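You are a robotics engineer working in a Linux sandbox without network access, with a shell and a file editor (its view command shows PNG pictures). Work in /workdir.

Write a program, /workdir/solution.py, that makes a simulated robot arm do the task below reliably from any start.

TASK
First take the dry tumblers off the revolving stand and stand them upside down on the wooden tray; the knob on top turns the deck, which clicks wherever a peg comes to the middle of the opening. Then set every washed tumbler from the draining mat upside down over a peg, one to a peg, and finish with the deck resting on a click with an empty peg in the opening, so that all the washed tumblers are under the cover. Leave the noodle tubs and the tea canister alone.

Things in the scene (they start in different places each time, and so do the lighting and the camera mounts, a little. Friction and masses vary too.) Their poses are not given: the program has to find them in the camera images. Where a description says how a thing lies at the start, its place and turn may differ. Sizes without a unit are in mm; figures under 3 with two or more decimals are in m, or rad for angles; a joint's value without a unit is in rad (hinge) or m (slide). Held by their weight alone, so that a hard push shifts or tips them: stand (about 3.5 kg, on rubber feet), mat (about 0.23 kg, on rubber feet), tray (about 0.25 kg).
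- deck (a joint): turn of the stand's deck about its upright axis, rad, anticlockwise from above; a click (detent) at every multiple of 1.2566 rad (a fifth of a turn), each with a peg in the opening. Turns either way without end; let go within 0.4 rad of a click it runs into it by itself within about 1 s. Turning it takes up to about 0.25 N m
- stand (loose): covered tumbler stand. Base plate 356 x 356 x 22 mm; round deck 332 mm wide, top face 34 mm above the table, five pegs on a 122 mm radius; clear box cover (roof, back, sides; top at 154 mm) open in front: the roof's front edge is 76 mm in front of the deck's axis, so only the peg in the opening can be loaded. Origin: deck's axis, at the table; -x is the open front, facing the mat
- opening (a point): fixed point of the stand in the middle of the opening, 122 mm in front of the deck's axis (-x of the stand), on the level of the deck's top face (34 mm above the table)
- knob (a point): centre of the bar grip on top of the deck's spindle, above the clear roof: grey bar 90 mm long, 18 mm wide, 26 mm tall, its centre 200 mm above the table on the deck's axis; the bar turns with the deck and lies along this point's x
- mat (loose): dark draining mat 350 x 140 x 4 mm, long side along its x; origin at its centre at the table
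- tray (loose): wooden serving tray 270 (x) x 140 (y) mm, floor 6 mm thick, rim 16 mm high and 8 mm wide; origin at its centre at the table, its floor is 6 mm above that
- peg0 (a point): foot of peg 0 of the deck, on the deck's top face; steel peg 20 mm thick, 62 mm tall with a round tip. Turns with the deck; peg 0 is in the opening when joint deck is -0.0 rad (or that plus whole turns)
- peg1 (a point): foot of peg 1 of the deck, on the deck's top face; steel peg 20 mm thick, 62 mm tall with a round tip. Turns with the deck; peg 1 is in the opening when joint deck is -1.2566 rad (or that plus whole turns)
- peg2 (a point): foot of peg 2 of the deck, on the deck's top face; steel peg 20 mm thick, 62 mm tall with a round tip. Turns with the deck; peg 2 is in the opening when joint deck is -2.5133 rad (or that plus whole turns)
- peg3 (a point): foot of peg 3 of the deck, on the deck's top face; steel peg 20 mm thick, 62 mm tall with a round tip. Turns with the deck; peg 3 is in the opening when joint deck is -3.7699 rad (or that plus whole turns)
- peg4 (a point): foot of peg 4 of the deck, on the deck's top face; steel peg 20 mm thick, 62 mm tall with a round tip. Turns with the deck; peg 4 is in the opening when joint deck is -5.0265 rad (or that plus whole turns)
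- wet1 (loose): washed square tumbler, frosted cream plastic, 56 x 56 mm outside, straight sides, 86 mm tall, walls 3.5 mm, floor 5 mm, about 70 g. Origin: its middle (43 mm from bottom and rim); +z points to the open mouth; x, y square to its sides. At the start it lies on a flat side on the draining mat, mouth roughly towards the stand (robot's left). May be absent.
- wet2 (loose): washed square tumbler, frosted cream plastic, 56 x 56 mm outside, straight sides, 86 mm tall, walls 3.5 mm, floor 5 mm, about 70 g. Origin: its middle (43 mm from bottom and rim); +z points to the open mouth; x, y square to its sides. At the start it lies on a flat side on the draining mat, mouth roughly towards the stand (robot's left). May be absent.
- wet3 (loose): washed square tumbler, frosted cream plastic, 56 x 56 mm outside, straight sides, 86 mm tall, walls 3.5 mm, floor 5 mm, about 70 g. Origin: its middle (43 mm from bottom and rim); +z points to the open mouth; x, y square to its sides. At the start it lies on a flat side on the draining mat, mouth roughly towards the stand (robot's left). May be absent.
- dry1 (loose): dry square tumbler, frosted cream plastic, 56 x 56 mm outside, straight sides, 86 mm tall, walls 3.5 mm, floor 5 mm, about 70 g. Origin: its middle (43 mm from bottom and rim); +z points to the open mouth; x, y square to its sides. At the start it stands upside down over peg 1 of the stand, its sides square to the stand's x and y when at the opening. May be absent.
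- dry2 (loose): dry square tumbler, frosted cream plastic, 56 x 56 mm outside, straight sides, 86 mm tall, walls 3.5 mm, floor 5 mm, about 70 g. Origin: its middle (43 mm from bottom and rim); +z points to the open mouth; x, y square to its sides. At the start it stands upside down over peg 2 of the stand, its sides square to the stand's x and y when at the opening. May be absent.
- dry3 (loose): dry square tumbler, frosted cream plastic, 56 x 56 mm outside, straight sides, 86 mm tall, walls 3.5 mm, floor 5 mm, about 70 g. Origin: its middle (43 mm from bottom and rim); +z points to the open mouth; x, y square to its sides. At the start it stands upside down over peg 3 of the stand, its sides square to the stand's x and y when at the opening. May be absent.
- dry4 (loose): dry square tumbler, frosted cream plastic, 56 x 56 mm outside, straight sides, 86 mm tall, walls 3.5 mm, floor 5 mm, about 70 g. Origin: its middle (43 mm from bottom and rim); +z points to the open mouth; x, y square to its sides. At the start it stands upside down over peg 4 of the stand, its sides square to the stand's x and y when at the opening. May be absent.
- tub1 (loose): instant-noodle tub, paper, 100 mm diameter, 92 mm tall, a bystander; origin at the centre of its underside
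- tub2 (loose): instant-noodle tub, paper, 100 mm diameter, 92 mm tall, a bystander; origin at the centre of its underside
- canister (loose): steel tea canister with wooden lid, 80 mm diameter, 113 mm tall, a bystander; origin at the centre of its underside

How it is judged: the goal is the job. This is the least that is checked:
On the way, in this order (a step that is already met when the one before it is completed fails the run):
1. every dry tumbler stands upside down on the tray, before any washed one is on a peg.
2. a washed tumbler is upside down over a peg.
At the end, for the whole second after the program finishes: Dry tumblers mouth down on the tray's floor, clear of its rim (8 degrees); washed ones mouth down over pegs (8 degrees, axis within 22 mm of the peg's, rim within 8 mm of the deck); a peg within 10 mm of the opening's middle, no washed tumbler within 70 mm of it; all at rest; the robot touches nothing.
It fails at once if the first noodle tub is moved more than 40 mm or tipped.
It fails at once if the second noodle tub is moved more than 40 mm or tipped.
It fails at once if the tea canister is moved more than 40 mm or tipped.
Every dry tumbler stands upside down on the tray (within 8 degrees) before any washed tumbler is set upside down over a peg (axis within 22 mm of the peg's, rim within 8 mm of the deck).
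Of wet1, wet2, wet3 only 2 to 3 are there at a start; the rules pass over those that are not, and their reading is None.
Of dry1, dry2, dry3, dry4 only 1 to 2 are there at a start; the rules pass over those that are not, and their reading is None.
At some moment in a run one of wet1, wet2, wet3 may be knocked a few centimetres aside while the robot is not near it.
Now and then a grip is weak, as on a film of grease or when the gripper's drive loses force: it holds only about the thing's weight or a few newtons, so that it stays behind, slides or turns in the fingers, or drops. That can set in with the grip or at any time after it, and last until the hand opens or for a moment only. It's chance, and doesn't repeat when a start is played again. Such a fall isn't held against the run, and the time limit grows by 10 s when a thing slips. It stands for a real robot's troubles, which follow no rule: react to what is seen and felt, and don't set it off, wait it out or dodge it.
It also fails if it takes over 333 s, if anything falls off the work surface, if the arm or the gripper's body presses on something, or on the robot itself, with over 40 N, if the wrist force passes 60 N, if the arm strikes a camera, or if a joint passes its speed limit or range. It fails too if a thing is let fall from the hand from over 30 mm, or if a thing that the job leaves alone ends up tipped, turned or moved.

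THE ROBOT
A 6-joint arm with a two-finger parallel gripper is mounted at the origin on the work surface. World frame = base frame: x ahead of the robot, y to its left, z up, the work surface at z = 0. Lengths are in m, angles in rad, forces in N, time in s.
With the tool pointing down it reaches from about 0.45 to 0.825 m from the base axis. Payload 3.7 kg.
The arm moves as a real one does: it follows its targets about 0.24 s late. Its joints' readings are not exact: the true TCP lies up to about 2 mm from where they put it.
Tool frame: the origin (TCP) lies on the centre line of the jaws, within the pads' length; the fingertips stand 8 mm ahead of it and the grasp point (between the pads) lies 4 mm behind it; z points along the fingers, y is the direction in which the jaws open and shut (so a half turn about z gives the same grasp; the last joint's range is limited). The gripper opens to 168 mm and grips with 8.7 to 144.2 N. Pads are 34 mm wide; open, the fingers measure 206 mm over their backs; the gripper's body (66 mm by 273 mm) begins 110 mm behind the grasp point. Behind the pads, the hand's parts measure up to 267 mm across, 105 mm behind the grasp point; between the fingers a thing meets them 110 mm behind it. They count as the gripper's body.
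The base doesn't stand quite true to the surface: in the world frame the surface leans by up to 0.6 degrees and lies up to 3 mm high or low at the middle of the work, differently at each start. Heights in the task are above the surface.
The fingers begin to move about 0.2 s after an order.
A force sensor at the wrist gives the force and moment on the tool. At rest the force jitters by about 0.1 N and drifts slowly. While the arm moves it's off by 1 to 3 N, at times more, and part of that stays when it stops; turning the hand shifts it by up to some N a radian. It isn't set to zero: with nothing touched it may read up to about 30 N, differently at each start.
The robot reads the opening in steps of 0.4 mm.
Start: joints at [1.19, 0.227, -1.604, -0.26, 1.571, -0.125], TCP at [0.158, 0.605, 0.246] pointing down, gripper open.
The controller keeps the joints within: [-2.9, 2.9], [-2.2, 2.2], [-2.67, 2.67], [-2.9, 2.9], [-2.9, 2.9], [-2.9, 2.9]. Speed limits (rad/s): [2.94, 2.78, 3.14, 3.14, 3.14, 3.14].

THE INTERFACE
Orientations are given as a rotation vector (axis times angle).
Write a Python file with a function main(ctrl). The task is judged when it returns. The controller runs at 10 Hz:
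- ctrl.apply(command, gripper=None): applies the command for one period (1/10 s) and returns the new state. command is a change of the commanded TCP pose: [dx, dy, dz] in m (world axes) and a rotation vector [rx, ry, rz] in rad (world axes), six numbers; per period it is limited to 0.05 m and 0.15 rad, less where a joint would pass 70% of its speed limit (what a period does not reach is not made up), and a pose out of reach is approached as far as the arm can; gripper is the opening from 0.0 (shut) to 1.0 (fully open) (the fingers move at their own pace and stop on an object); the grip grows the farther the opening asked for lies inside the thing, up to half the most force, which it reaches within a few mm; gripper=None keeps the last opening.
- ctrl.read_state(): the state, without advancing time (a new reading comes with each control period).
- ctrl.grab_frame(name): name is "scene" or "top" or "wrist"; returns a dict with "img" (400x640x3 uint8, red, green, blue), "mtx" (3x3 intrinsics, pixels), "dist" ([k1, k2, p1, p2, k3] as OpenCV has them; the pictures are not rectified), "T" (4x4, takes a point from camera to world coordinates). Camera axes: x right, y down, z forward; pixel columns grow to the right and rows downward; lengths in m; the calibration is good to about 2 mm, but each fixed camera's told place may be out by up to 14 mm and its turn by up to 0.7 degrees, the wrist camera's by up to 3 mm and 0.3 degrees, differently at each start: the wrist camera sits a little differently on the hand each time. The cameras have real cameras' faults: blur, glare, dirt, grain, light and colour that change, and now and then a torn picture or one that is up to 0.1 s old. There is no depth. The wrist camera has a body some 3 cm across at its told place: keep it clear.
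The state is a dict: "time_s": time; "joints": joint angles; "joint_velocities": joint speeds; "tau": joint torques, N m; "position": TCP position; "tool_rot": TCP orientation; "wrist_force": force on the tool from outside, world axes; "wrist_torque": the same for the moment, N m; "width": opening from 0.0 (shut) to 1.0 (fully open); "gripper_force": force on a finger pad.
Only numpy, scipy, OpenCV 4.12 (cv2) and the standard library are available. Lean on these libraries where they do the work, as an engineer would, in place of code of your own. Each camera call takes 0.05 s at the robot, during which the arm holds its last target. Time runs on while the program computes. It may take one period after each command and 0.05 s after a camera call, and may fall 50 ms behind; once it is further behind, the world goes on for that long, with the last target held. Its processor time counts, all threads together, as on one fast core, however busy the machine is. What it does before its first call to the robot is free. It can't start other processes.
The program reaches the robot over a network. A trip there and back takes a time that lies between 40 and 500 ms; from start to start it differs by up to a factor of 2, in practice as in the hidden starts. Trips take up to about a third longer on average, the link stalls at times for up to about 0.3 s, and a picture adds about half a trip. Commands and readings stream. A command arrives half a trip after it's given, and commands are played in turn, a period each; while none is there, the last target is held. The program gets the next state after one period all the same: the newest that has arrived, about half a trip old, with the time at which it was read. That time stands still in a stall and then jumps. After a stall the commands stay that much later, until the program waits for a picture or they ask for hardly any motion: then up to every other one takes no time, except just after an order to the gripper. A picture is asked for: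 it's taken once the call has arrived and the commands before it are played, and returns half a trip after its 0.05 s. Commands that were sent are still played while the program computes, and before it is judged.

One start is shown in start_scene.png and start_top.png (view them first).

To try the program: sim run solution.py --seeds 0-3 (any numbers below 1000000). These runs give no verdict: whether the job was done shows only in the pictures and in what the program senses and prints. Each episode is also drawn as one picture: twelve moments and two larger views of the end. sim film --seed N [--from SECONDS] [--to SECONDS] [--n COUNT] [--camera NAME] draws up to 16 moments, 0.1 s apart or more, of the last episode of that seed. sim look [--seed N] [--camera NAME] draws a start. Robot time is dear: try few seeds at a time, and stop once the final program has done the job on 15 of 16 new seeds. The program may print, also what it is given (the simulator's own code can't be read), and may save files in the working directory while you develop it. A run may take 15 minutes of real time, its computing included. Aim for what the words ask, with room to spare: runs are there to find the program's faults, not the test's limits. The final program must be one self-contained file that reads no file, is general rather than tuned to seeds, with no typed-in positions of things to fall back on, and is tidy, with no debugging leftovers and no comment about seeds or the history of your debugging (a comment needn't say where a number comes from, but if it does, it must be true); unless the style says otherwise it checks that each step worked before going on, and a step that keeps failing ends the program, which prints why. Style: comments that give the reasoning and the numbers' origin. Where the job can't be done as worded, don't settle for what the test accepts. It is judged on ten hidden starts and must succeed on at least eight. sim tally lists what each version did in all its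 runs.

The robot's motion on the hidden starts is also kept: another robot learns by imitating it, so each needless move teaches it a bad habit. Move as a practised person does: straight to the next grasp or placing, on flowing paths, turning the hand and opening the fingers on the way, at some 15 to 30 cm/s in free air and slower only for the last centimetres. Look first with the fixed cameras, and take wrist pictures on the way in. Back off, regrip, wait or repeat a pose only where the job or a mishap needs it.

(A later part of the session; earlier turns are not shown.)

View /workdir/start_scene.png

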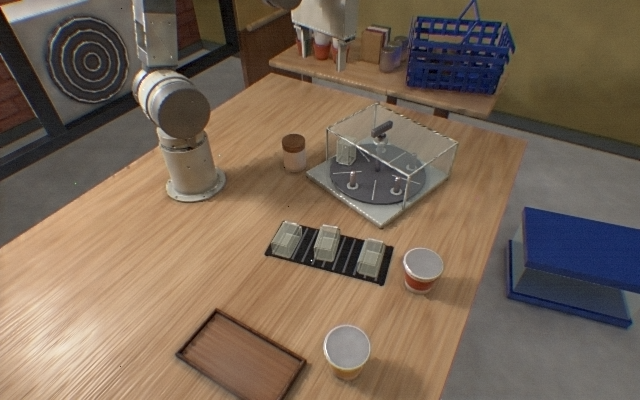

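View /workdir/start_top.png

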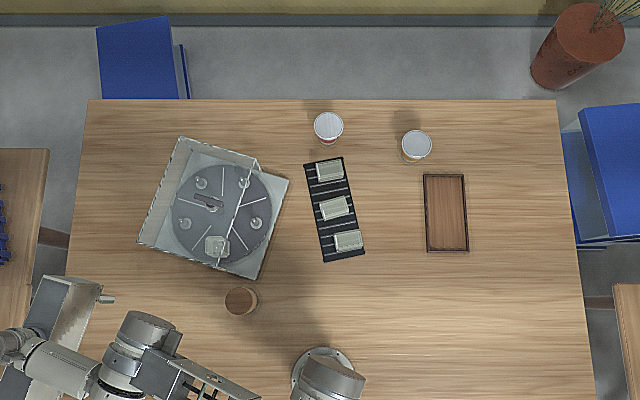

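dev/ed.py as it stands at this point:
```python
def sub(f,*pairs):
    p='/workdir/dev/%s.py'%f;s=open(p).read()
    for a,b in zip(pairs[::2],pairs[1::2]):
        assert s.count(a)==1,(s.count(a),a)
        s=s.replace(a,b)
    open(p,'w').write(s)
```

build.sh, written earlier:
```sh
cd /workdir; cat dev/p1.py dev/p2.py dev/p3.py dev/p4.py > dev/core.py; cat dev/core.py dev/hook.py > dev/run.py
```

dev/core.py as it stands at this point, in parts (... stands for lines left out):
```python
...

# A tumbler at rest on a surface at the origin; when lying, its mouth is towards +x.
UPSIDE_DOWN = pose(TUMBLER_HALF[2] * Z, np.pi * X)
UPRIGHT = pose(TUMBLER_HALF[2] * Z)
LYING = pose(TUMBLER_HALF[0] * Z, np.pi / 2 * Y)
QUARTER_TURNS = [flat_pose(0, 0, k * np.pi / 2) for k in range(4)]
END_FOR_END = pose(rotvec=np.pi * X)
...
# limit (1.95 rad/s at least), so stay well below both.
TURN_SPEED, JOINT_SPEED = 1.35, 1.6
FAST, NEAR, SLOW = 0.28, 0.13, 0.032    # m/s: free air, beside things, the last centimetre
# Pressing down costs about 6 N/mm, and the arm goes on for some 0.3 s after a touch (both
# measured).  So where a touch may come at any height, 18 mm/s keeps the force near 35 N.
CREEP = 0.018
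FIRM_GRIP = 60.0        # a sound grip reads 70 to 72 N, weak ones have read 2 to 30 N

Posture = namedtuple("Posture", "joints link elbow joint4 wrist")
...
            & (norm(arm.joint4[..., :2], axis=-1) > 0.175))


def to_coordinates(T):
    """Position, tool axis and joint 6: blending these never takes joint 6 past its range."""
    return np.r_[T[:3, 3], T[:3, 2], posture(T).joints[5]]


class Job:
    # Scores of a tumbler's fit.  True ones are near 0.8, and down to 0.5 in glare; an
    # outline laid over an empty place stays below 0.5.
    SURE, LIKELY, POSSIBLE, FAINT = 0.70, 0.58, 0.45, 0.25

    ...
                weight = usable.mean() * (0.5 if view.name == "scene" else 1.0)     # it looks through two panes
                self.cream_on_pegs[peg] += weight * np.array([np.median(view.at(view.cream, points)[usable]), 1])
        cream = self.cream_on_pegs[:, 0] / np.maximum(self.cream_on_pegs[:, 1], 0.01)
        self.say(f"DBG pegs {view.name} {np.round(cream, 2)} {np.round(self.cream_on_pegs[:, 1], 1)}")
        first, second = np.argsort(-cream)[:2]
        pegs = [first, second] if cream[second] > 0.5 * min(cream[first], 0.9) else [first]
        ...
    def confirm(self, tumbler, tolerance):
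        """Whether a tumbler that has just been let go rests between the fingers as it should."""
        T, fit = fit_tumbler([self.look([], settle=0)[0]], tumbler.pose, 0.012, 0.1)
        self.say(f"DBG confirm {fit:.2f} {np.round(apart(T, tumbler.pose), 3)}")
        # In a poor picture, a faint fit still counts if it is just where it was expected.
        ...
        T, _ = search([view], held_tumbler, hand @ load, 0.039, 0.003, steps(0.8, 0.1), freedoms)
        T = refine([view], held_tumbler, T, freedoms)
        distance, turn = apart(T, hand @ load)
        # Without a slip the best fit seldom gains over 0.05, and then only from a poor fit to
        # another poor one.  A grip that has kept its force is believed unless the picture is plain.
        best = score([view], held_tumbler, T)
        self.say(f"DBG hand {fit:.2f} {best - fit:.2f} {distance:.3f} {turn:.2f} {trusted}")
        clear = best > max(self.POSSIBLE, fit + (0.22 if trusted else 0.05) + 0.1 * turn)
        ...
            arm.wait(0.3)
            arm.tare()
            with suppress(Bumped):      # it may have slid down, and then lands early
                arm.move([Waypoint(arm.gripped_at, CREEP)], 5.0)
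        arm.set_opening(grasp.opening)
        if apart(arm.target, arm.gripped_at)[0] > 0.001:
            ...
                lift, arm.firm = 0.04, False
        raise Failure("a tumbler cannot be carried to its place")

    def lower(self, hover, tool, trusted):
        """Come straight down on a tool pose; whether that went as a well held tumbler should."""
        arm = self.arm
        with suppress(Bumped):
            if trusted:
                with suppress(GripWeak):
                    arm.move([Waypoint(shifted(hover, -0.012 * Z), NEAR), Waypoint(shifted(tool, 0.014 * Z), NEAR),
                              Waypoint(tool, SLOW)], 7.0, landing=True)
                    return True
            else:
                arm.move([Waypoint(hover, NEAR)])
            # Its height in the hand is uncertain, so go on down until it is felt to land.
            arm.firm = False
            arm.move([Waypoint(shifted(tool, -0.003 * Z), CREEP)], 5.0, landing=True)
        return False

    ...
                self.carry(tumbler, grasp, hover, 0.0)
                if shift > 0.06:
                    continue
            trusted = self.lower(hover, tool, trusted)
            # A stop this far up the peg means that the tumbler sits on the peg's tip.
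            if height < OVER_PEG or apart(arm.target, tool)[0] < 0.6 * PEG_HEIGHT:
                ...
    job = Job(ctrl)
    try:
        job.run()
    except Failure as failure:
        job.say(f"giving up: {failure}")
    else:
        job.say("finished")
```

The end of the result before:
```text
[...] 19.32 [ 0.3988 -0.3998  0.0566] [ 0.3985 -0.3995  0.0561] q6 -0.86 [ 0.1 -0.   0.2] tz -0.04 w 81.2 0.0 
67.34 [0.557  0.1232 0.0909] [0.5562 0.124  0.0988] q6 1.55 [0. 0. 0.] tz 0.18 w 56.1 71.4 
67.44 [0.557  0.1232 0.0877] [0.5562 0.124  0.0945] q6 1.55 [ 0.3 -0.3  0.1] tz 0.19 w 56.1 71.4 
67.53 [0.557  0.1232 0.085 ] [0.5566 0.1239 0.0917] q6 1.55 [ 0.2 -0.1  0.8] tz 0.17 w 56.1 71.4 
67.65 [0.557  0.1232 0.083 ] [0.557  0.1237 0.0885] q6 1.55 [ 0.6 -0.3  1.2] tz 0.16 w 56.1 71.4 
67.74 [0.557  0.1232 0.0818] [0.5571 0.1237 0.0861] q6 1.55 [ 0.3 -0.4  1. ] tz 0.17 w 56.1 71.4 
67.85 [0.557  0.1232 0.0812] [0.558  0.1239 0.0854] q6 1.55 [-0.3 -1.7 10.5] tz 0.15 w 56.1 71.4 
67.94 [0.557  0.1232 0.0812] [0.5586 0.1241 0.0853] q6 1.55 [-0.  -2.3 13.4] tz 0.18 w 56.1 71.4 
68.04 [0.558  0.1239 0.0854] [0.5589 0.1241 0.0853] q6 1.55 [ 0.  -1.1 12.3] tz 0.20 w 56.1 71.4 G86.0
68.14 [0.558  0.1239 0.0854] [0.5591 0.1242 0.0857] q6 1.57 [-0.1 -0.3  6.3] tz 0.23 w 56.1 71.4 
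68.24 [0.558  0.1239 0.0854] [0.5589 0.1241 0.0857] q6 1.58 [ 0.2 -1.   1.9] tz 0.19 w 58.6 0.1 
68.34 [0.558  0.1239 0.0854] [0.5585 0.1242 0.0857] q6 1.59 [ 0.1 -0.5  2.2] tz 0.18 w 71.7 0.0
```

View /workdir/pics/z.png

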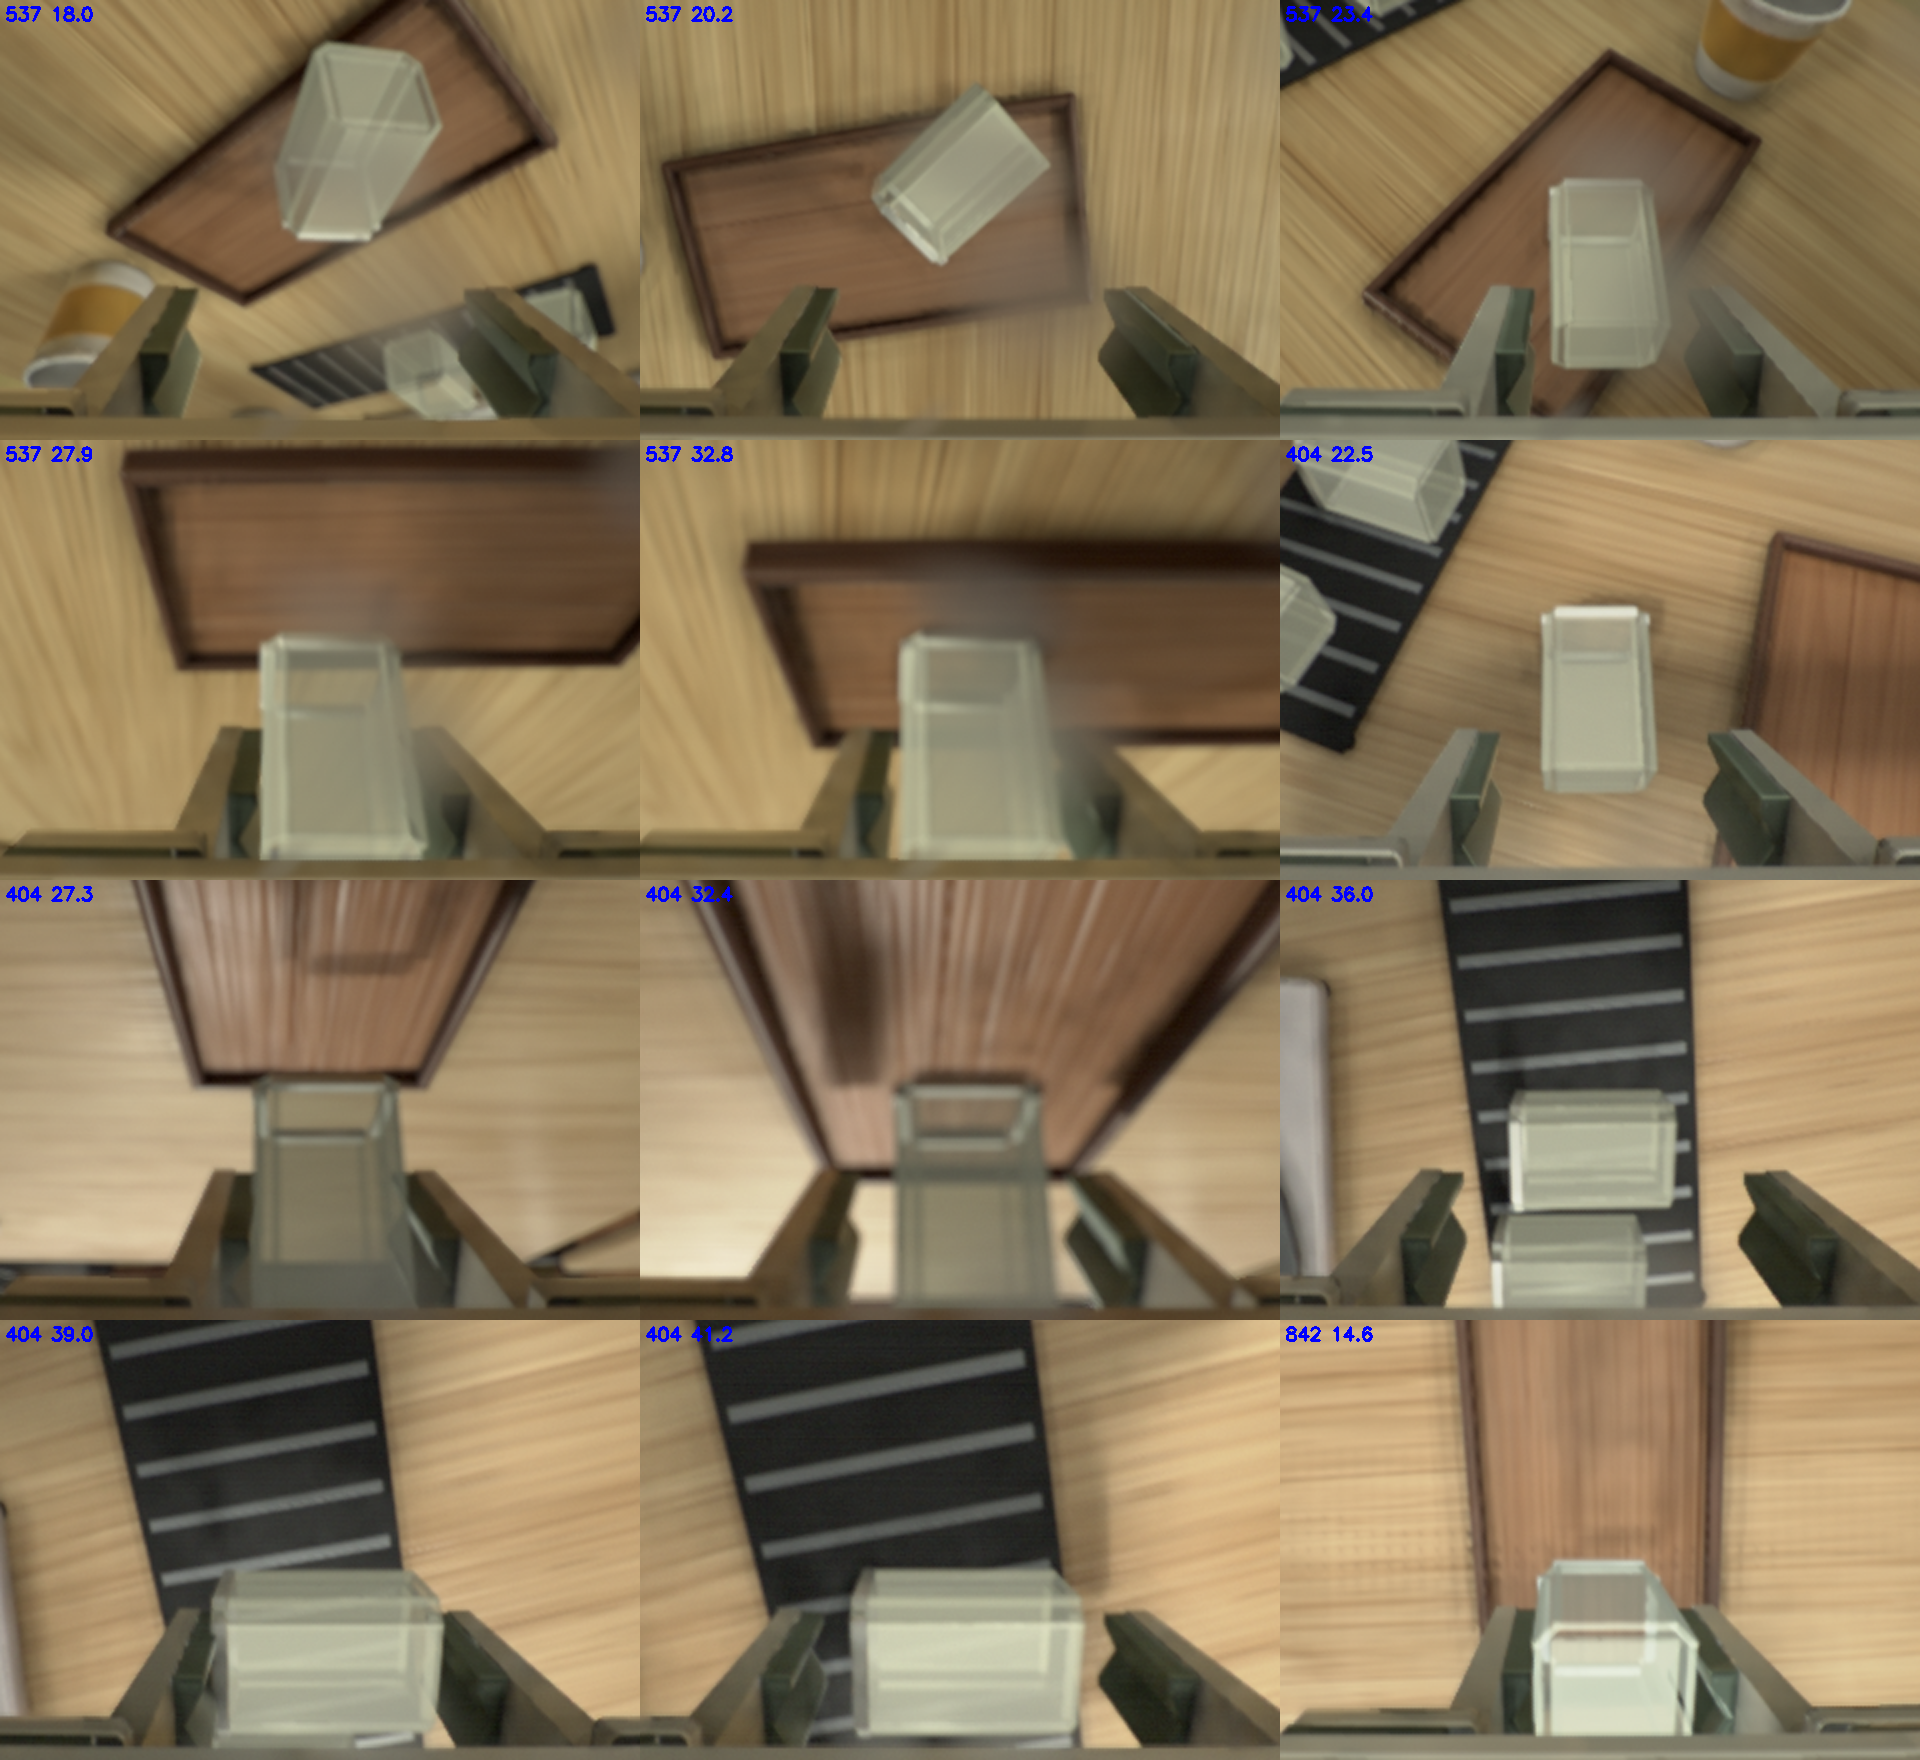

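```bash
cd /workdir/dev; python3 - <<'E'
from ed import sub
sub('p3','''# Pressing down costs about 6 N/mm, and the arm goes on for some 0.3 s after a touch (both
# measured).  So where a touch may come at any height, 18 mm/s keeps the force near 35 N.
CREEP = 0.018
''','','''def to_coordinates(T):''','''def creep(T):
    """A waypoint slow enough for a touch anywhere on the way down to stay near 35 N.

    The arm goes on for some 0.3 s after a touch.  It was measured to press with 8 N/mm when
    the tool points down, and with 3 to 5 N/mm when a slant lets the wrist give.
    """
    return Waypoint(T, 0.011 + 0.011 * norm(T[:2, 2]))


def to_coordinates(T):''')
sub('p4','[Waypoint(arm.gripped_at, CREEP)]','[creep(arm.gripped_at)]',
'''    def lower(self, hover, tool, trusted):
        """Come straight down on a tool pose; whether that went as a well held tumbler should."""
        arm = self.arm
''','''    def lower(self, tool, height, trusted):
        """Come straight down on a tool pose; whether that went as it should with a sound grip."""
        arm = self.arm
''',
'''[Waypoint(shifted(hover, -0.012 * Z), NEAR), Waypoint(shifted(tool, 0.014 * Z), NEAR),
                              Waypoint(tool, SLOW)], 7.0, landing=True)
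                    return True
            else:
                arm.move([Waypoint(hover, NEAR)])
            # Its height in the hand is uncertain, so go on down until it is felt to land.
            arm.firm = False
            arm.move([Waypoint(shifted(tool, -0.003 * Z), CREEP)], 5.0, landing=True)''',
'''[Waypoint(shifted(tool, (height - 0.012) * Z), NEAR),
                              Waypoint(shifted(tool, 0.014 * Z), NEAR), Waypoint(tool, SLOW)], 7.0, landing=True)
                    return True
            else:       # to just short of where it could first touch a peg or the floor
                arm.move([Waypoint(shifted(tool, (height - 0.006 if height == OVER_PEG else 0.028) * Z), NEAR)], 7.0)
            # Its height in the hand is uncertain, so go on down until it is felt to land.
            arm.firm = False
            arm.move([creep(shifted(tool, -0.003 * Z))], 5.0, landing=True)''',
'trusted = self.lower(hover, tool, trusted)','trusted = self.lower(tool, height, trusted)',
'''        # Without a slip the best fit seldom gains over 0.05, and then only from a poor fit to
        # another poor one.  A grip that has kept its force is believed unless the picture is plain.
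''','''        # Without a slip the best fit seldom gains over 0.05, but up to 0.18 has been measured,
        # so a grip that has kept its force is believed unless the picture is plain.
''','''    # Scores of a tumbler's fit.  True ones are near 0.8, and down to 0.5 in glare; an
    # outline laid over an empty place stays below 0.5.''','''    # Scores of a tumbler's fit, as measured: true ones are near 0.8, but down to 0.3 in fog
    # or glare; an outline laid over an empty place usually scores below 0.55.''',
'''    except Failure as failure:
        job.say(f"giving up: {failure}")
''','''    except Failure as failure:
        job.say(f"giving up: {failure}")
    except Bumped:
        job.say("giving up: the hand met something while backing away")
''')
sub('p1','UPRIGHT = pose(TUMBLER_HALF[2] * Z)\n','')
E
cat > final.sh <<'E'
cd /workdir; sh dev/build.sh; grep -v 'self.say(f"DBG' dev/core.py > solution.py
E
cd ..; sh dev/final.sh; python3 - <<'E'
import ast,re,collections
s=open('/workdir/solution.py').read();t=ast.parse(s)
names=collections.Counter(re.findall(r'[A-Za-z_]\w*',s))
for n in ast.walk(t):
    c=n.name if isinstance(n,(ast.FunctionDef,ast.ClassDef)) else n.id if isinstance(n,ast.Name) and isinstance(n.ctx,ast.Store) else n.attr if isinstance(n,ast.Attribute) and isinstance(n.ctx,ast.Store) else None
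    if c and names[c]<2: print('unused',c)
for i,l in enumerate(s.split('\n'),1):
    if len(l)>120: print(i,len(l),l.strip()[:60])
E
python3 -m pyflakes solution.py; grep -n "DBG\|seed" solution.py; sed -n '/^class Job/,$p' solution.py
```

```text
unused main
1669 124 for yaw, height, back in grid(steps(np.pi, np.pi / 6), (0.16
class Job:
    # Scores of a tumbler's fit, as measured: true ones are near 0.8, but down to 0.3 in fog
    # or glare; an outline laid over an empty place usually scores below 0.55.
    SURE, LIKELY, POSSIBLE, FAINT = 0.70, 0.58, 0.45, 0.25

    def __init__(self, ctrl):
        self.arm = Arm(ctrl)
        self.layout = None
        self.tumblers, self.bystanders = [], []
        self.cream_on_pegs = np.zeros((5, 2))       # weighted sum of the evidence, sum of the weights
        self.way_out = []       # the first leg of the next move, away from what was just let go
        self.stand_measured = False

    def say(self, text):
        print(f"{self.arm.state['time_s']:5.1f} s  {text}")

    # -- looking

    def survey(self):
        """Find everything with the fixed cameras before the arm moves."""
        for _ in range(4):
            top, scene, wrist = map(self.arm.picture, ("top", "scene", "wrist"))
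            layout = self.layout = Layout()
            layout.calibrate_wrist(wrist)
            if not layout.find(top, scene):
                continue
            self.cream_on_pegs, self.tumblers = np.zeros((5, 2)), []
            for view in (top, scene):
                layout.mark_cream(view)
                self.count_dry(view)
            self.bystanders = [(inv(layout.pose("mat")) @ T, *size) for T, *size in layout.find_bystanders(top)]
            self.find_washed([top, scene])
            if sum(t.washed for t in self.tumblers) >= 2:
                return
        raise Failure("the fixed cameras do not show the stand, the tray and the washed tumblers on their mat")

    def count_dry(self, view):
        """Add a view's evidence of which pegs bear dry tumblers; one or two of pegs 1 to 4 do."""
        poses = [self.layout.pose("deck") @ peg_foot(peg) @ UPSIDE_DOWN for peg in range(5)]
        for peg in range(1, 5):
            # Only where the deck is the background does cream stand out reliably.
            points = transform(poses[peg], CORE_POINTS)
            usable = (view.at(view.surface, points) == Layout.DECK_SURFACE) & (view.at(view.free, points) > 0)
            if usable.any():
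                weight = usable.mean() * (0.5 if view.name == "scene" else 1.0)     # it looks through two panes
                self.cream_on_pegs[peg] += weight * np.array([np.median(view.at(view.cream, points)[usable]), 1])
        cream = self.cream_on_pegs[:, 0] / np.maximum(self.cream_on_pegs[:, 1], 0.01)
        first, second = np.argsort(-cream)[:2]
        pegs = [first, second] if cream[second] > 0.5 * min(cream[first], 0.9) else [first]
        self.tumblers = [t for t in self.tumblers if t.washed] + [Tumbler(self.layout, False, poses[p]) for p in pegs]

    def find_washed(self, views):
        """The washed tumblers lie on the mat with their mouths towards the stand."""
        mat = self.layout.pose("mat")
        towards_stand = np.copysign(np.pi / 2, self.layout.local("mat", self.layout.pose("stand")[:3, 3])[1])
        spots = grid(steps(0.15, 0.01), steps(0.03, 0.01))
        poses = [mat @ flat_pose(x, y, towards_stand, MAT_TOP) @ LYING for x, y in spots]
        cream = np.array([views[0].at(views[0].cream, transform(T, CORE_POINTS)).mean() for T in poses])
        for _ in range(3):
            T, fit = fit_tumbler(views, poses[cream.argmax()], 0.024, 0.3)
            if cream.max() > 0.6 and fit > self.SURE:
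                self.tumblers.append(Tumbler(self.layout, True, T))
            cream[np.abs(spots[:, 0] - self.layout.local("mat", T[:3, 3])[0]) < 2 * TUMBLER_HALF[0]] = 0

    def look(self, names, settle=0.3):
        """Take a wrist picture, update the named things from it, and zero the force."""
        self.arm.wait(settle)
        for _ in range(2):      # a picture may be torn
            view = self.arm.picture("wrist")
            found, missed = self.layout.sight(view, names, 0.009 if self.stand_measured else 0.036)
            if found or not missed:
                break
        self.arm.tare()
        self.layout.mark_cream(view)
        return view, found

    def confirm(self, tumbler, tolerance):
        """Whether a tumbler that has just been let go rests between the fingers as it should."""
        T, fit = fit_tumbler([self.look([], settle=0)[0]], tumbler.pose, 0.012, 0.1)
        # In a poor picture, a faint fit still counts if it is just where it was expected.
        return fit > self.FAINT and apart(T, tumbler.pose)[0] < (tolerance if fit > self.POSSIBLE else 0.003)

    def fixed_views(self):
        views = [self.arm.picture("top"), self.arm.picture("scene")]
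        for view in views:
            view.camera = self.layout.camera(view)
            self.layout.mark_cream(view)
        return views

    def account_for(self, views, wanted=None, near=None, reach=0.14):
        """Bring the poses of the loose tumblers in view up to date; the score of the wanted one.

        Those that are not where they were are hunted for, the wanted one around `near`.
        """
        fits = {}
        for tumbler in self.tumblers:
            seeing = [view for view in views if view.share_seen(transform(tumbler.pose, CORE_POINTS)) > 0.7]
            if seeing and (tumbler is wanted or not (tumbler.done or tumbler.peg is not None)):
                fits[tumbler] = fit_tumbler(seeing, tumbler.pose, 0.012, 0.2)
        if wanted:
            fits.setdefault(wanted, (wanted.pose, 0.0))
        missing = [t for t, (_, fit) in fits.items() if fit < (self.SURE if t is wanted else self.LIKELY)]
        for tumbler in fits.keys() - set(missing):
            tumbler.put(fits[tumbler][0])
        taken, found = [t.pose for t in self.tumblers if t not in missing], []
        for tumbler in sorted(missing, key=lambda t: t is wanted):
            centre = near if tumbler is wanted and near is not None else tumbler.pose[:3, 3]
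            found.append(self.hunt(views, centre, reach, taken, tumbler.strayed))
            if found[-1][1] > self.LIKELY:
                taken.append(found[-1][0])
        # One that was at rest is the one found nearest to its old pose; a dropped one is what is left.
        moves = [(0.1 if t is wanted and near is not None else 1.0)
                 * (apart(t.pose, T)[0] + 0.05 * norm(np.cross(t.pose[:3, 2], T[:3, 2])) + (fit < self.LIKELY))
                 for t in missing for T, fit in found]
        for i, j in zip(*linear_sum_assignment(np.reshape(moves, (len(missing), len(found))))):
            tumbler = missing[i]
            if found[j][1] > max(self.LIKELY, fits[tumbler][1] + 0.03):
                tumbler.found_at(found[j][0])
                fits[tumbler] = found[j]
            elif fits[tumbler][1] > self.LIKELY:
                tumbler.put(fits[tumbler][0])
        return fits[wanted][1] if wanted else None

    def hunt(self, views, near, reach, taken, fallen):
        """The likeliest pose and score of a tumbler within reach of a point, other than at the taken poses.

        One that has fallen may stand or lean; one that has only been pushed still lies flat.
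        """
        layout = self.layout
        masks = [view.free.copy() for view in views]
        for view, T in itertools.product(views, taken):
            view.hide(transform(T, 1.08 * TUMBLER.edges.points))
        spots = grid(steps(reach, 0.012), steps(reach, 0.012), [0.0]) + near
        distances = norm(spots - near, axis=1)
        spots[:, 2] -= layout.height_above_floor(spots)
        # However it rests, a tumbler fills the 36 mm cube that is 30 mm above its spot.
        cube = grid(*[steps(0.018, 0.018)] * 3) + 0.030 * Z
        cube = Edges(cube + near, np.tile(Z, (len(cube), 1)), np.full(len(cube), CREAM))
        total, seen = np.sum([view.evidence(cube, spots - near) for view in views], 0)
        cream = total / (seen + 20) - 0.3 * distances
        cream[(distances > reach) | (np.abs(norm(spots, axis=1) - 0.6) > 0.32) | (spots[:, 0] < AREA_X[0])] = -np.inf
        for T, radius in [(T, 0.045) for T in taken] + [(T, r + 0.025) for T, r, _ in self.bystander_poses()]:
            cream[norm((spots - T[:3, 3])[:, :2], axis=1) < radius] = -np.inf
        candidates = []
        for _ in range(3):
            spot = spots[cream.argmax()]
            cream[norm(spots - spot, axis=1) < 0.05] = -np.inf
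            for rest, period in [(LYING, np.pi)] + fallen * [(UPSIDE_DOWN, np.pi / 2)]:
                candidates.append(search(views, resting_tumbler, layout.floor(spot) @ rest, 0.028, 0.004,
                                         np.arange(0, period, 0.16)))
            if max(fit for _, fit in candidates) > self.SURE:
                break
        best = (candidates[0][0], 0.0)
        for T, _ in sorted(candidates, key=lambda candidate: -candidate[1])[:2]:
            T, fit = self.settle(views, T, fallen)
            fit -= 0.3 * max(norm(T[:2, 3] - near[:2]) - 0.15, 0)       # few get that far
            if fit > best[1] and all(apart(T, other)[0] > 0.045 for other in taken):
                best = (T, fit)
            if best[1] > self.SURE + 0.05:
                break
        for view, mask in zip(views, masks):
            view.free = mask
        return best

    def settle(self, views, T, may_lean):
        """Refine a tumbler's pose, if allowed letting it lean where it lies across an edge; pose and score."""
        def resting(T):
            return shifted(T, -self.layout.height_above_floor(transform(T, TUMBLER.edges.points)).min() * Z)

        level = shifted(T, (np.abs(T[2, :3]) @ TUMBLER_HALF - self.layout.height_above_floor(T[:3, 3])) * Z)
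        level, fit = fit_tumbler(views, level, 0.012, 0.1)
        floors = self.layout.height_above_floor(transform(level, TUMBLER.edges.points) * (1, 1, 0))
        if not may_lean or (fit > self.SURE and np.ptp(floors) < MAT_TOP + 0.002):
            return level, fit
        a, b = T[:3, :3].T[np.argsort(np.abs(T[2, :3]))[:2]]
        leaning, _ = max((search(views, resting_tumbler, resting(nudged(level, np.r_[0, 0, 0, u * a + v * b])),
                                 0.016, 0.004, steps(0.15, 0.15)) for u, v in grid(*[steps(0.4, 0.2)] * 2)),
                         key=lambda result: result[1])
        leaning = refine(views, TUMBLER.silhouette, refine(views, TUMBLER.silhouette, leaning, IN_SPACE), IN_SPACE)
        leaning_fit = score(views, resting_tumbler, leaning)
        return (leaning, leaning_fit) if leaning_fit > max(fit + 0.04, self.SURE) else (level, fit)

    def load_in_hand(self, view, load, trusted):
        """The held tumbler's pose in the tool frame if it has clearly slipped, else None."""
        view.clear_contrast = 2 * CLEAR_CONTRAST        # its edges are near and strong
        hand = self.layout.hand(view)
        freedoms = in_plane(hand[:3, [2, 0, 1]].T)      # flat pads leave it only these three
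        _, fit = search([view], held_tumbler, hand @ load, 0.003, 0.001, steps(0.04, 0.04), freedoms)
        T, _ = search([view], held_tumbler, hand @ load, 0.039, 0.003, steps(0.8, 0.1), freedoms)
        T = refine([view], held_tumbler, T, freedoms)
        distance, turn = apart(T, hand @ load)
        # Without a slip the best fit seldom gains over 0.05, but up to 0.18 has been measured,
        # so a grip that has kept its force is believed unless the picture is plain.
        best = score([view], held_tumbler, T)
        clear = best > max(self.POSSIBLE, fit + (0.22 if trusted else 0.05) + 0.1 * turn)
        return inv(hand) @ T if clear and distance + 0.04 * turn > 0.007 else None

    # -- moving

    def bystander_poses(self):
        return [(self.layout.pose("mat") @ T, radius, height) for T, radius, height in self.bystanders]

    def solids(self, without=None):
        """Everything that the hand must keep clear of."""
        layout = self.layout
        stand, deck, tray = layout.pose("stand"), layout.pose("deck"), layout.pose("tray")
        cover = stand @ pose(((PLATE_HALF[0] + ROOF_FRONT) / 2, 0, 0))
        depth = (PLATE_HALF[0] - ROOF_FRONT) / 2
        return [solid(layout.pose("table") @ pose(-Z), (2, 2, 1)),
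                solid(layout.pose("mat"), (*MAT_HALF, MAT_TOP)), solid(tray, (*TRAY_HALF, TRAY_TOP)),
                solid(stand, (*PLATE_HALF, PLATE_TOP)), upright(deck, DECK_RADIUS, DECK_TOP),
                solid(cover @ pose((ROOF_TOP - 0.003) * Z), (depth, PLATE_HALF[1], 0.003)),
                *(solid(cover @ pose(y * Y), (depth, 0.003, ROOF_TOP)) for y in (-FRAME_HALF, FRAME_HALF)),
                solid(deck @ pose(KNOB_HEIGHT * Z), KNOB_HALF), upright(deck, KNOB_HALF[1], KNOB_HEIGHT),
                *(upright(deck @ peg_foot(self.peg_in_opening + k), PEG_RADIUS, PEG_HEIGHT) for k in (-1, 0, 1)),
                *(upright(T, radius + 0.005, height) for T, radius, height in self.bystander_poses()),
                *(solid(t.pose, TUMBLER_HALF) for t in self.tumblers if t is not without)]

    def travel(self, goal, opening=None, carrying=None, load=None, then=()):
        """Leave the last place and go to goal in one sweep, setting the fingers on the way."""
        way_out, self.way_out = self.way_out, []
        start = way_out[-1].pose if way_out else self.arm.target
        hand = hand_spheres(max(self.arm.opening, opening or 0), load)
        vias = route(start, goal, hand, self.solids(without=carrying))
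        self.arm.move([*way_out, *(Waypoint(T, FAST, opening) for T in (*vias, goal)), *then])

    def leave(self, distance):
        """Begin the next move by drawing the fingers straight back."""
        self.way_out = [Waypoint(self.arm.target @ pose(-distance * Z), 1.5 * NEAR)]

    # -- the deck

    @property
    def peg_in_opening(self):
        return round(-self.layout.deck_angle / CLICK) % 5

    def rests_at(self, pegs):
        return self.peg_in_opening in pegs and abs(wrap(self.layout.deck_angle, CLICK)) < 0.01

    def knob_turn(self, pegs, last):
        """The grip on the knob and the turn that bring one of the pegs to the opening soonest."""
        options = []
        # What follows a turn is a grasp with the camera on the stand's side of the hand.
        following = joint6(self.layout.pose("stand") @ flat_pose(-PEG_CIRCLE, 0, 0) @ POINTING_DOWN)
        for peg, side in itertools.product(pegs, (0, np.pi)):
            turn = wrap(-peg * CLICK - self.layout.deck_angle)
            # 5 mm above the bar's middle the fingertips stay clear of the hub beneath it.
            grip = self.layout.pose("deck") @ flat_pose(0, 0, side, KNOB_HEIGHT + GRASP_POINT + 0.005) @ POINTING_DOWN
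            start, end = joint6(grip), joint6(grip) - turn
            if max(abs(start), abs(end)) < JOINT_LIMITS[5] - 0.09:
                cost = 2 * abs(turn) + abs(start - joint6(self.arm.target)) + (0 if last else abs(following - end))
                options.append((cost, grip, turn))
        if not options:     # neither grip has the range for all of it, so go a click at a time
< truncated lines 256-305 >
...def measure_stand(self):
        view, seen = self.look(["stand"])
        if not seen:
            raise Failure("the wrist camera does not find the stand where the fixed cameras put it")
        self.stand_measured = True
        self.count_dry(view)

    def empty_pegs(self):
        return [peg for peg in range(5) if all(t.peg != peg for t in self.tumblers)]

    # -- the tumblers

    def goal_stages(self, tumbler, halfway):
        """Sets of goal poses, each with the height to come down from, best first.

        After the tumbler's proper place come halfway stations for one that lies awkwardly.
        """
        layout = self.layout
        if tumbler.washed:
            places = [layout.pose("deck") @ peg_foot(self.peg_in_opening)]
        else:
            # 120 mm apart, which leaves room for the open fingers between two tumblers, and
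            # 2 mm high, because the tray's floor is usually met that much early.
            places = [layout.pose("tray") @ pose((x, 0, TRAY_FLOOR + 0.002)) for x in (-0.06, 0.06)]
        places = [T for T in places if self.room_at(T, tumbler) > 0.045 or tumbler.washed]
        # Square to the stand or tray if the arm can do that, otherwise a little askew.
        for skews in ([0], [-0.2, 0.2], [-0.4, 0.4, -0.6, 0.6]) if places and not halfway else ():
            yield (np.array([T @ flat_pose(0, 0, skew) @ turn @ UPSIDE_DOWN
                             for T in places for skew in skews for turn in QUARTER_TURNS]),
                   OVER_PEG if tumbler.washed else OVER_FLOOR)
        spots = [layout.floor(point) for point in grid(np.arange(0.46, 0.72, 0.04), steps(0.36, 0.04), [0.0])]
        spots = [T for T in spots if self.room_at(T, tumbler) > 0.065]
        spots = sorted(spots, key=lambda T: apart(T, tumbler.pose)[0] - min(self.room_at(T, tumbler), 0.12))[:5]
        to_stand = np.arctan2(*layout.pose("stand")[1::-1, 0])
        for rest, yaws in ((LYING, [0]), (UPSIDE_DOWN, [0]), (LYING, steps(np.pi, np.pi / 4))):
            if spots:
                yield np.array([T @ flat_pose(0, 0, to_stand + yaw) @ rest @ turn
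                                for T in spots for yaw in yaws for turn in QUARTER_TURNS]), OVER_FLOOR

    def room_at(self, T, tumbler):
        """Level distance from a spot to the other things, the tray's rim included."""
        def to_edge(name, half):
            return (np.abs(self.layout.local(name, T[:3, 3])[:2]) - half).max()

        return min(to_edge("stand", PLATE_HALF), abs(to_edge("tray", TRAY_HALF)),
                   *(norm((at - T)[:2, 3]) - radius for at, radius, _ in self.bystander_poses()),
                   *(norm((t.pose - T)[:2, 3]) - TUMBLER_HALF[2] for t in self.tumblers if t is not tumbler))

    def plan(self, tumbler, grasp=None, halfway=False):
        """The best plan of the first stage that has one, and its height; with the given grasp, if held."""
        solids = self.solids(without=tumbler)
        for stage, (goals, height) in enumerate(self.goal_stages(tumbler, halfway)):
            if grasp:
                plan = best_goal(grasp, self.arm.target, goals, height, solids)
            else:
                plan = best_plan(tumbler.pose, self.arm.target, goals, height, solids)
            if np.isfinite(plan.cost):
                return plan._replace(cost=plan.cost + 10 * stage), height
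        return Plan(np.inf, None, None), 0.0

    def pick(self, tumbler):
        """Go to a tumbler, look, and grip it; the plan and its height, or None to think again."""
        arm = self.arm
        plan, height = self.plan(tumbler)
        if plan.grasp is None:
            raise Failure("a tumbler lies where the hand cannot take it")
        hover = tumbler.pose @ inv(plan.grasp.load) @ pose(-APPROACH * Z)
        self.travel(hover, plan.grasp.opening)
        view, _ = self.look(["stand", "mat"])
        if tumbler.peg is not None:     # the peg keeps it in place, even if glare hides it
            T, fit = fit_tumbler([view], tumbler.pose, 0.012, 0.7 if tumbler.strayed else 0.1)
            if fit > self.POSSIBLE:
                tumbler.put(T)
        else:
            plain = fit_tumbler([view], tumbler.pose, 0.012, 0.2)[1] > self.SURE
            if self.account_for([view] if plain else [view, *self.fixed_views()], tumbler) < self.LIKELY:
                raise Astray
            tumbler.weigh_mouth(view)
        # The planned grasp stands unless the look has changed matters.
        tool = tumbler.pose @ inv(plan.grasp.load)
        gap = clearance(np.array([tool, tool @ pose(-APPROACH * Z)]), hand_spheres(plan.grasp.opening),
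                        self.solids(without=tumbler)).min()
        if gap < -0.001 or apart(tool, hover)[1] > 0.3:
            plan, height = self.plan(tumbler)
            if plan.grasp is None:
                return None
            tool = tumbler.pose @ inv(plan.grasp.load)
        shift, turn = apart(tool @ pose(-APPROACH * Z), hover)
        if shift > 0.05 or turn > 0.6:      # too far to go without planning the way and a new look
            return None
        # Any correction is made before the fingertips come alongside the tumbler.
        lined_up = tool @ pose(-(APPROACH if shift > 0.012 else 0.055) * Z)
        tight = tumbler.strayed or plan.grasp.opening < plan.grasp.width + 0.02
        arm.move([Waypoint(lined_up, NEAR, plan.grasp.opening), Waypoint(tool, 2 * SLOW if tight else NEAR)], 10.0)
        if arm.grip(plan.grasp.width):
            return plan, height
        if tumbler.peg is None or tumbler.strayed or arm.opening > plan.grasp.width:
            raise Astray
        self.say("there is no tumbler on this peg after all")
        self.tumblers.remove(tumbler)
        self.leave(APPROACH)
        return None

    def grip_again(self, tumbler, grasp):
        """Lower a weakly held tumbler back to where it was taken and take a fresh grip."""
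        arm = self.arm
        self.say("the grip is weak; gripping again")
        if apart(arm.target, arm.gripped_at)[0] > 0.001:
            arm.wait(0.3)
            arm.tare()
            with suppress(Bumped):      # it may have slid down, and then lands early
                arm.move([creep(arm.gripped_at)], 5.0)
        arm.set_opening(grasp.opening)
        if apart(arm.target, arm.gripped_at)[0] > 0.001:
            arm.move([Waypoint(arm.gripped_at, SLOW)], 7.0)
        if not (self.confirm(tumbler, 0.005) and arm.grip(grasp.width)):
            raise Astray

    def carry(self, tumbler, grasp, hover, lift):
        """Take the held tumbler to a hover pose, first lifting it straight up."""
        arm = self.arm
        for _ in range(5):
            self.way_out = [Waypoint(shifted(arm.target, lift * Z), 1.5 * NEAR)] if lift else []
            try:
                return self.travel(hover, carrying=tumbler, load=grasp.load)
            except GripWeak:
                self.grip_again(tumbler, grasp)
            except Bumped:
                self.say("the carried tumbler met something; lifting it higher")
                lift, arm.firm = 0.04, False
        raise Failure("a tumbler cannot be carried to its place")

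    def lower(self, tool, height, trusted):
        """Come straight down on a tool pose; whether that went as it should with a sound grip."""
        arm = self.arm
        with suppress(Bumped):
            if trusted:
                with suppress(GripWeak):
                    arm.move([Waypoint(shifted(tool, (height - 0.012) * Z), NEAR),
                              Waypoint(shifted(tool, 0.014 * Z), NEAR), Waypoint(tool, SLOW)], 7.0, landing=True)
                    return True
            else:       # to just short of where it could first touch a peg or the floor
                arm.move([Waypoint(shifted(tool, (height - 0.006 if height == OVER_PEG else 0.028) * Z), NEAR)], 7.0)
            # Its height in the hand is uncertain, so go on down until it is felt to land.
            arm.firm = False
            arm.move([creep(shifted(tool, -0.003 * Z))], 5.0, landing=True)
        return False

    def place(self, tumbler, plan, height):
        """Carry the held tumbler to its goal, set it down and let go."""
        arm, grasp = self.arm, plan.grasp
        hover = shifted(plan.goal @ inv(grasp.load), height * Z)
        self.carry(tumbler, grasp, hover, OVER_FLOOR if tumbler.peg is None else OVER_PEG)
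        trusted, blocked = not tumbler.strayed, 0
        for _ in range(5):
            view, _ = self.look(["stand", "tray"])
            arm.watch(np.inf)
            trusted = trusted and arm.firm
            slipped = self.load_in_hand(view, grasp.load, trusted)
            if slipped is not None:
                self.say("the tumbler has slipped in the fingers; allowing for that")
                grasp, trusted = grasp._replace(load=slipped), False
            # If no slip explains why it would not go on, it is set down and looked at afresh.
            plan, height = self.plan(tumbler, grasp, halfway=blocked > (slipped is not None))
            if not np.isfinite(plan.cost):
                raise Failure("the held tumbler cannot be set down anywhere")
            tool = plan.goal @ inv(grasp.load)
            shift, turn = apart(shifted(tool, height * Z), hover)
            hover = shifted(tool, height * Z)
            if shift > 0.03 or turn > 0.2:
                self.carry(tumbler, grasp, hover, 0.0)
                if shift > 0.06:
                    continue
            trusted = self.lower(tool, height, trusted)
            # A stop this far up the peg means that the tumbler sits on the peg's tip.
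            if height < OVER_PEG or apart(arm.target, tool)[0] < 0.6 * PEG_HEIGHT:
                break
            self.say("the tumbler does not go over the peg")
            blocked += 1
            arm.move([Waypoint(hover, NEAR)], np.inf)
        else:
            raise Failure("a tumbler cannot be set down in its place")
        arm.set_opening(grasp.opening)
        tumbler.put(plan.goal)
        tumbler.strayed |= not tumbler.done
        if blocked and not tumbler.done and np.isfinite(tumbler.mouth_evidence):
            tumbler.mouth_evidence = -0.05      # most likely it was the floor that met the peg
        # One that has gone all the way down a peg in a sound grip cannot be anywhere else.
        if not ((trusted and tumbler.peg is not None) or self.confirm(tumbler, 0.015)):
            raise Astray
        self.leave(RETREAT)

    def transfer(self, tumbler):
        """One attempt at taking a tumbler to its place, or to a halfway station."""
        try:
            picked = self.pick(tumbler)
            if picked:
                self.place(tumbler, *picked)
        except (Interrupted, Astray) as mishap:
            self.say({Bumped: "the hand met something", GripLost: "the tumbler slipped out of the fingers"}
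                     .get(type(mishap), "the tumbler is not where it should be") + "; looking for it")
            self.recover(tumbler, dropped=isinstance(mishap, GripLost))

    # -- after a mishap

    def recover(self, tumbler, dropped):
        """Find a tumbler that has gone astray, and any others that it has knocked."""
        arm = self.arm
        near = (arm.tool if dropped else tumbler.pose)[:3, 3]
        arm.set_opening(max(arm.opening, 2 * TUMBLER_HALF[0] + 0.030))
        tumbler.strayed = True
        if self.layout.height_above_floor(arm.target[:3, 3]) < 0.07:        # the fingers would hide it
            arm.move([Waypoint(arm.target @ pose(-0.06 * Z), NEAR)], np.inf)
        for attempt in range(5):
            views = [self.look(Layout.THINGS)[0], *self.fixed_views()]
            fit = self.account_for(views, tumbler, near, 0.25 + 0.12 * attempt)
            if fit > self.LIKELY:
                near = tumbler.pose[:3, 3]
                tumbler.weigh_mouth(views[0])
                if (fit > self.SURE and tumbler.mouth_evidence > 0.07) or attempt >= 2:
                    return
            with suppress(Bumped):
                self.travel(self.vantage(near, attempt))
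        raise Failure("a tumbler that went astray cannot be found")

    def vantage(self, point, attempt):
        """A pose from which the wrist camera looks down on a point, from a new side each attempt."""
        point = self.layout.floor(point)[:3, 3]
        options = np.array([flat_pose(*point[:2], yaw, height) @ pose((-back, 0, 0)) @ POINTING_DOWN
                            for yaw, height, back in grid(steps(np.pi, np.pi / 6), (0.16, 0.20, 0.26), (0.05, 0.11, 0.17))])
        gaps = clearance(options, hand_spheres(self.arm.opening), self.solids())
        turns = np.abs(joint6(options) - joint6(self.arm.target))
        offsets = norm(options[:, :3, 3] - point, axis=1)
        costs = np.where(gaps > 0.025, 0.1 * np.abs(turns - (1.5 if attempt else 0)) + 3 * offsets, np.inf)
        if np.isinf(costs.min()):
            raise Failure("a tumbler has gone out of the arm's reach")
        return options[costs.argmin()]

    # -- the whole

    def run(self):
        self.survey()
        self.say(f"{sum(t.washed for t in self.tumblers)} washed tumblers on the mat")
        for washed in (False, True):
            for _ in range(20):
                if all(t.done for t in self.tumblers if t.washed == washed):
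                    break
                if washed:
                    self.turn_deck(self.empty_pegs)
                    self.account_for(self.fixed_views())        # one may have been knocked meanwhile
                elif all(t.peg is not None for t in self.tumblers if not t.washed and not t.done):
                    self.turn_deck(lambda: [t.peg for t in self.tumblers if not t.washed and not t.done])
                todo = [t for t in self.tumblers
                        if t.washed == washed and not t.done and t.peg in (None, self.peg_in_opening)]
                # A fallen one comes first, as it may lie in the way of the deck.
                tumbler = min(todo, key=lambda t: self.plan(t)[0].cost - 100 * t.strayed) if todo[1:] else todo[0]
                self.transfer(tumbler)
                if tumbler.done:
                    self.say("a washed tumbler is over its peg" if washed else "a dry tumbler is on the tray")
            else:
                raise Failure("a tumbler could not be put in its place")
        for _ in range(3):
            self.turn_deck(self.empty_pegs, last=True)
            self.arm.move(self.way_out)
            self.way_out = []
            self.read_deck(self.look(["stand"])[0])
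            if self.rests_at(self.empty_pegs()):
                return
        raise Failure("the deck does not stay on a click with an empty peg in the opening")


def main(ctrl):
    job = Job(ctrl)
    try:
        job.run()
    except Failure as failure:
        job.say(f"giving up: {failure}")
    except Bumped:
        job.say("giving up: the hand met something while backing away")
    else:
        job.say("finished")
```

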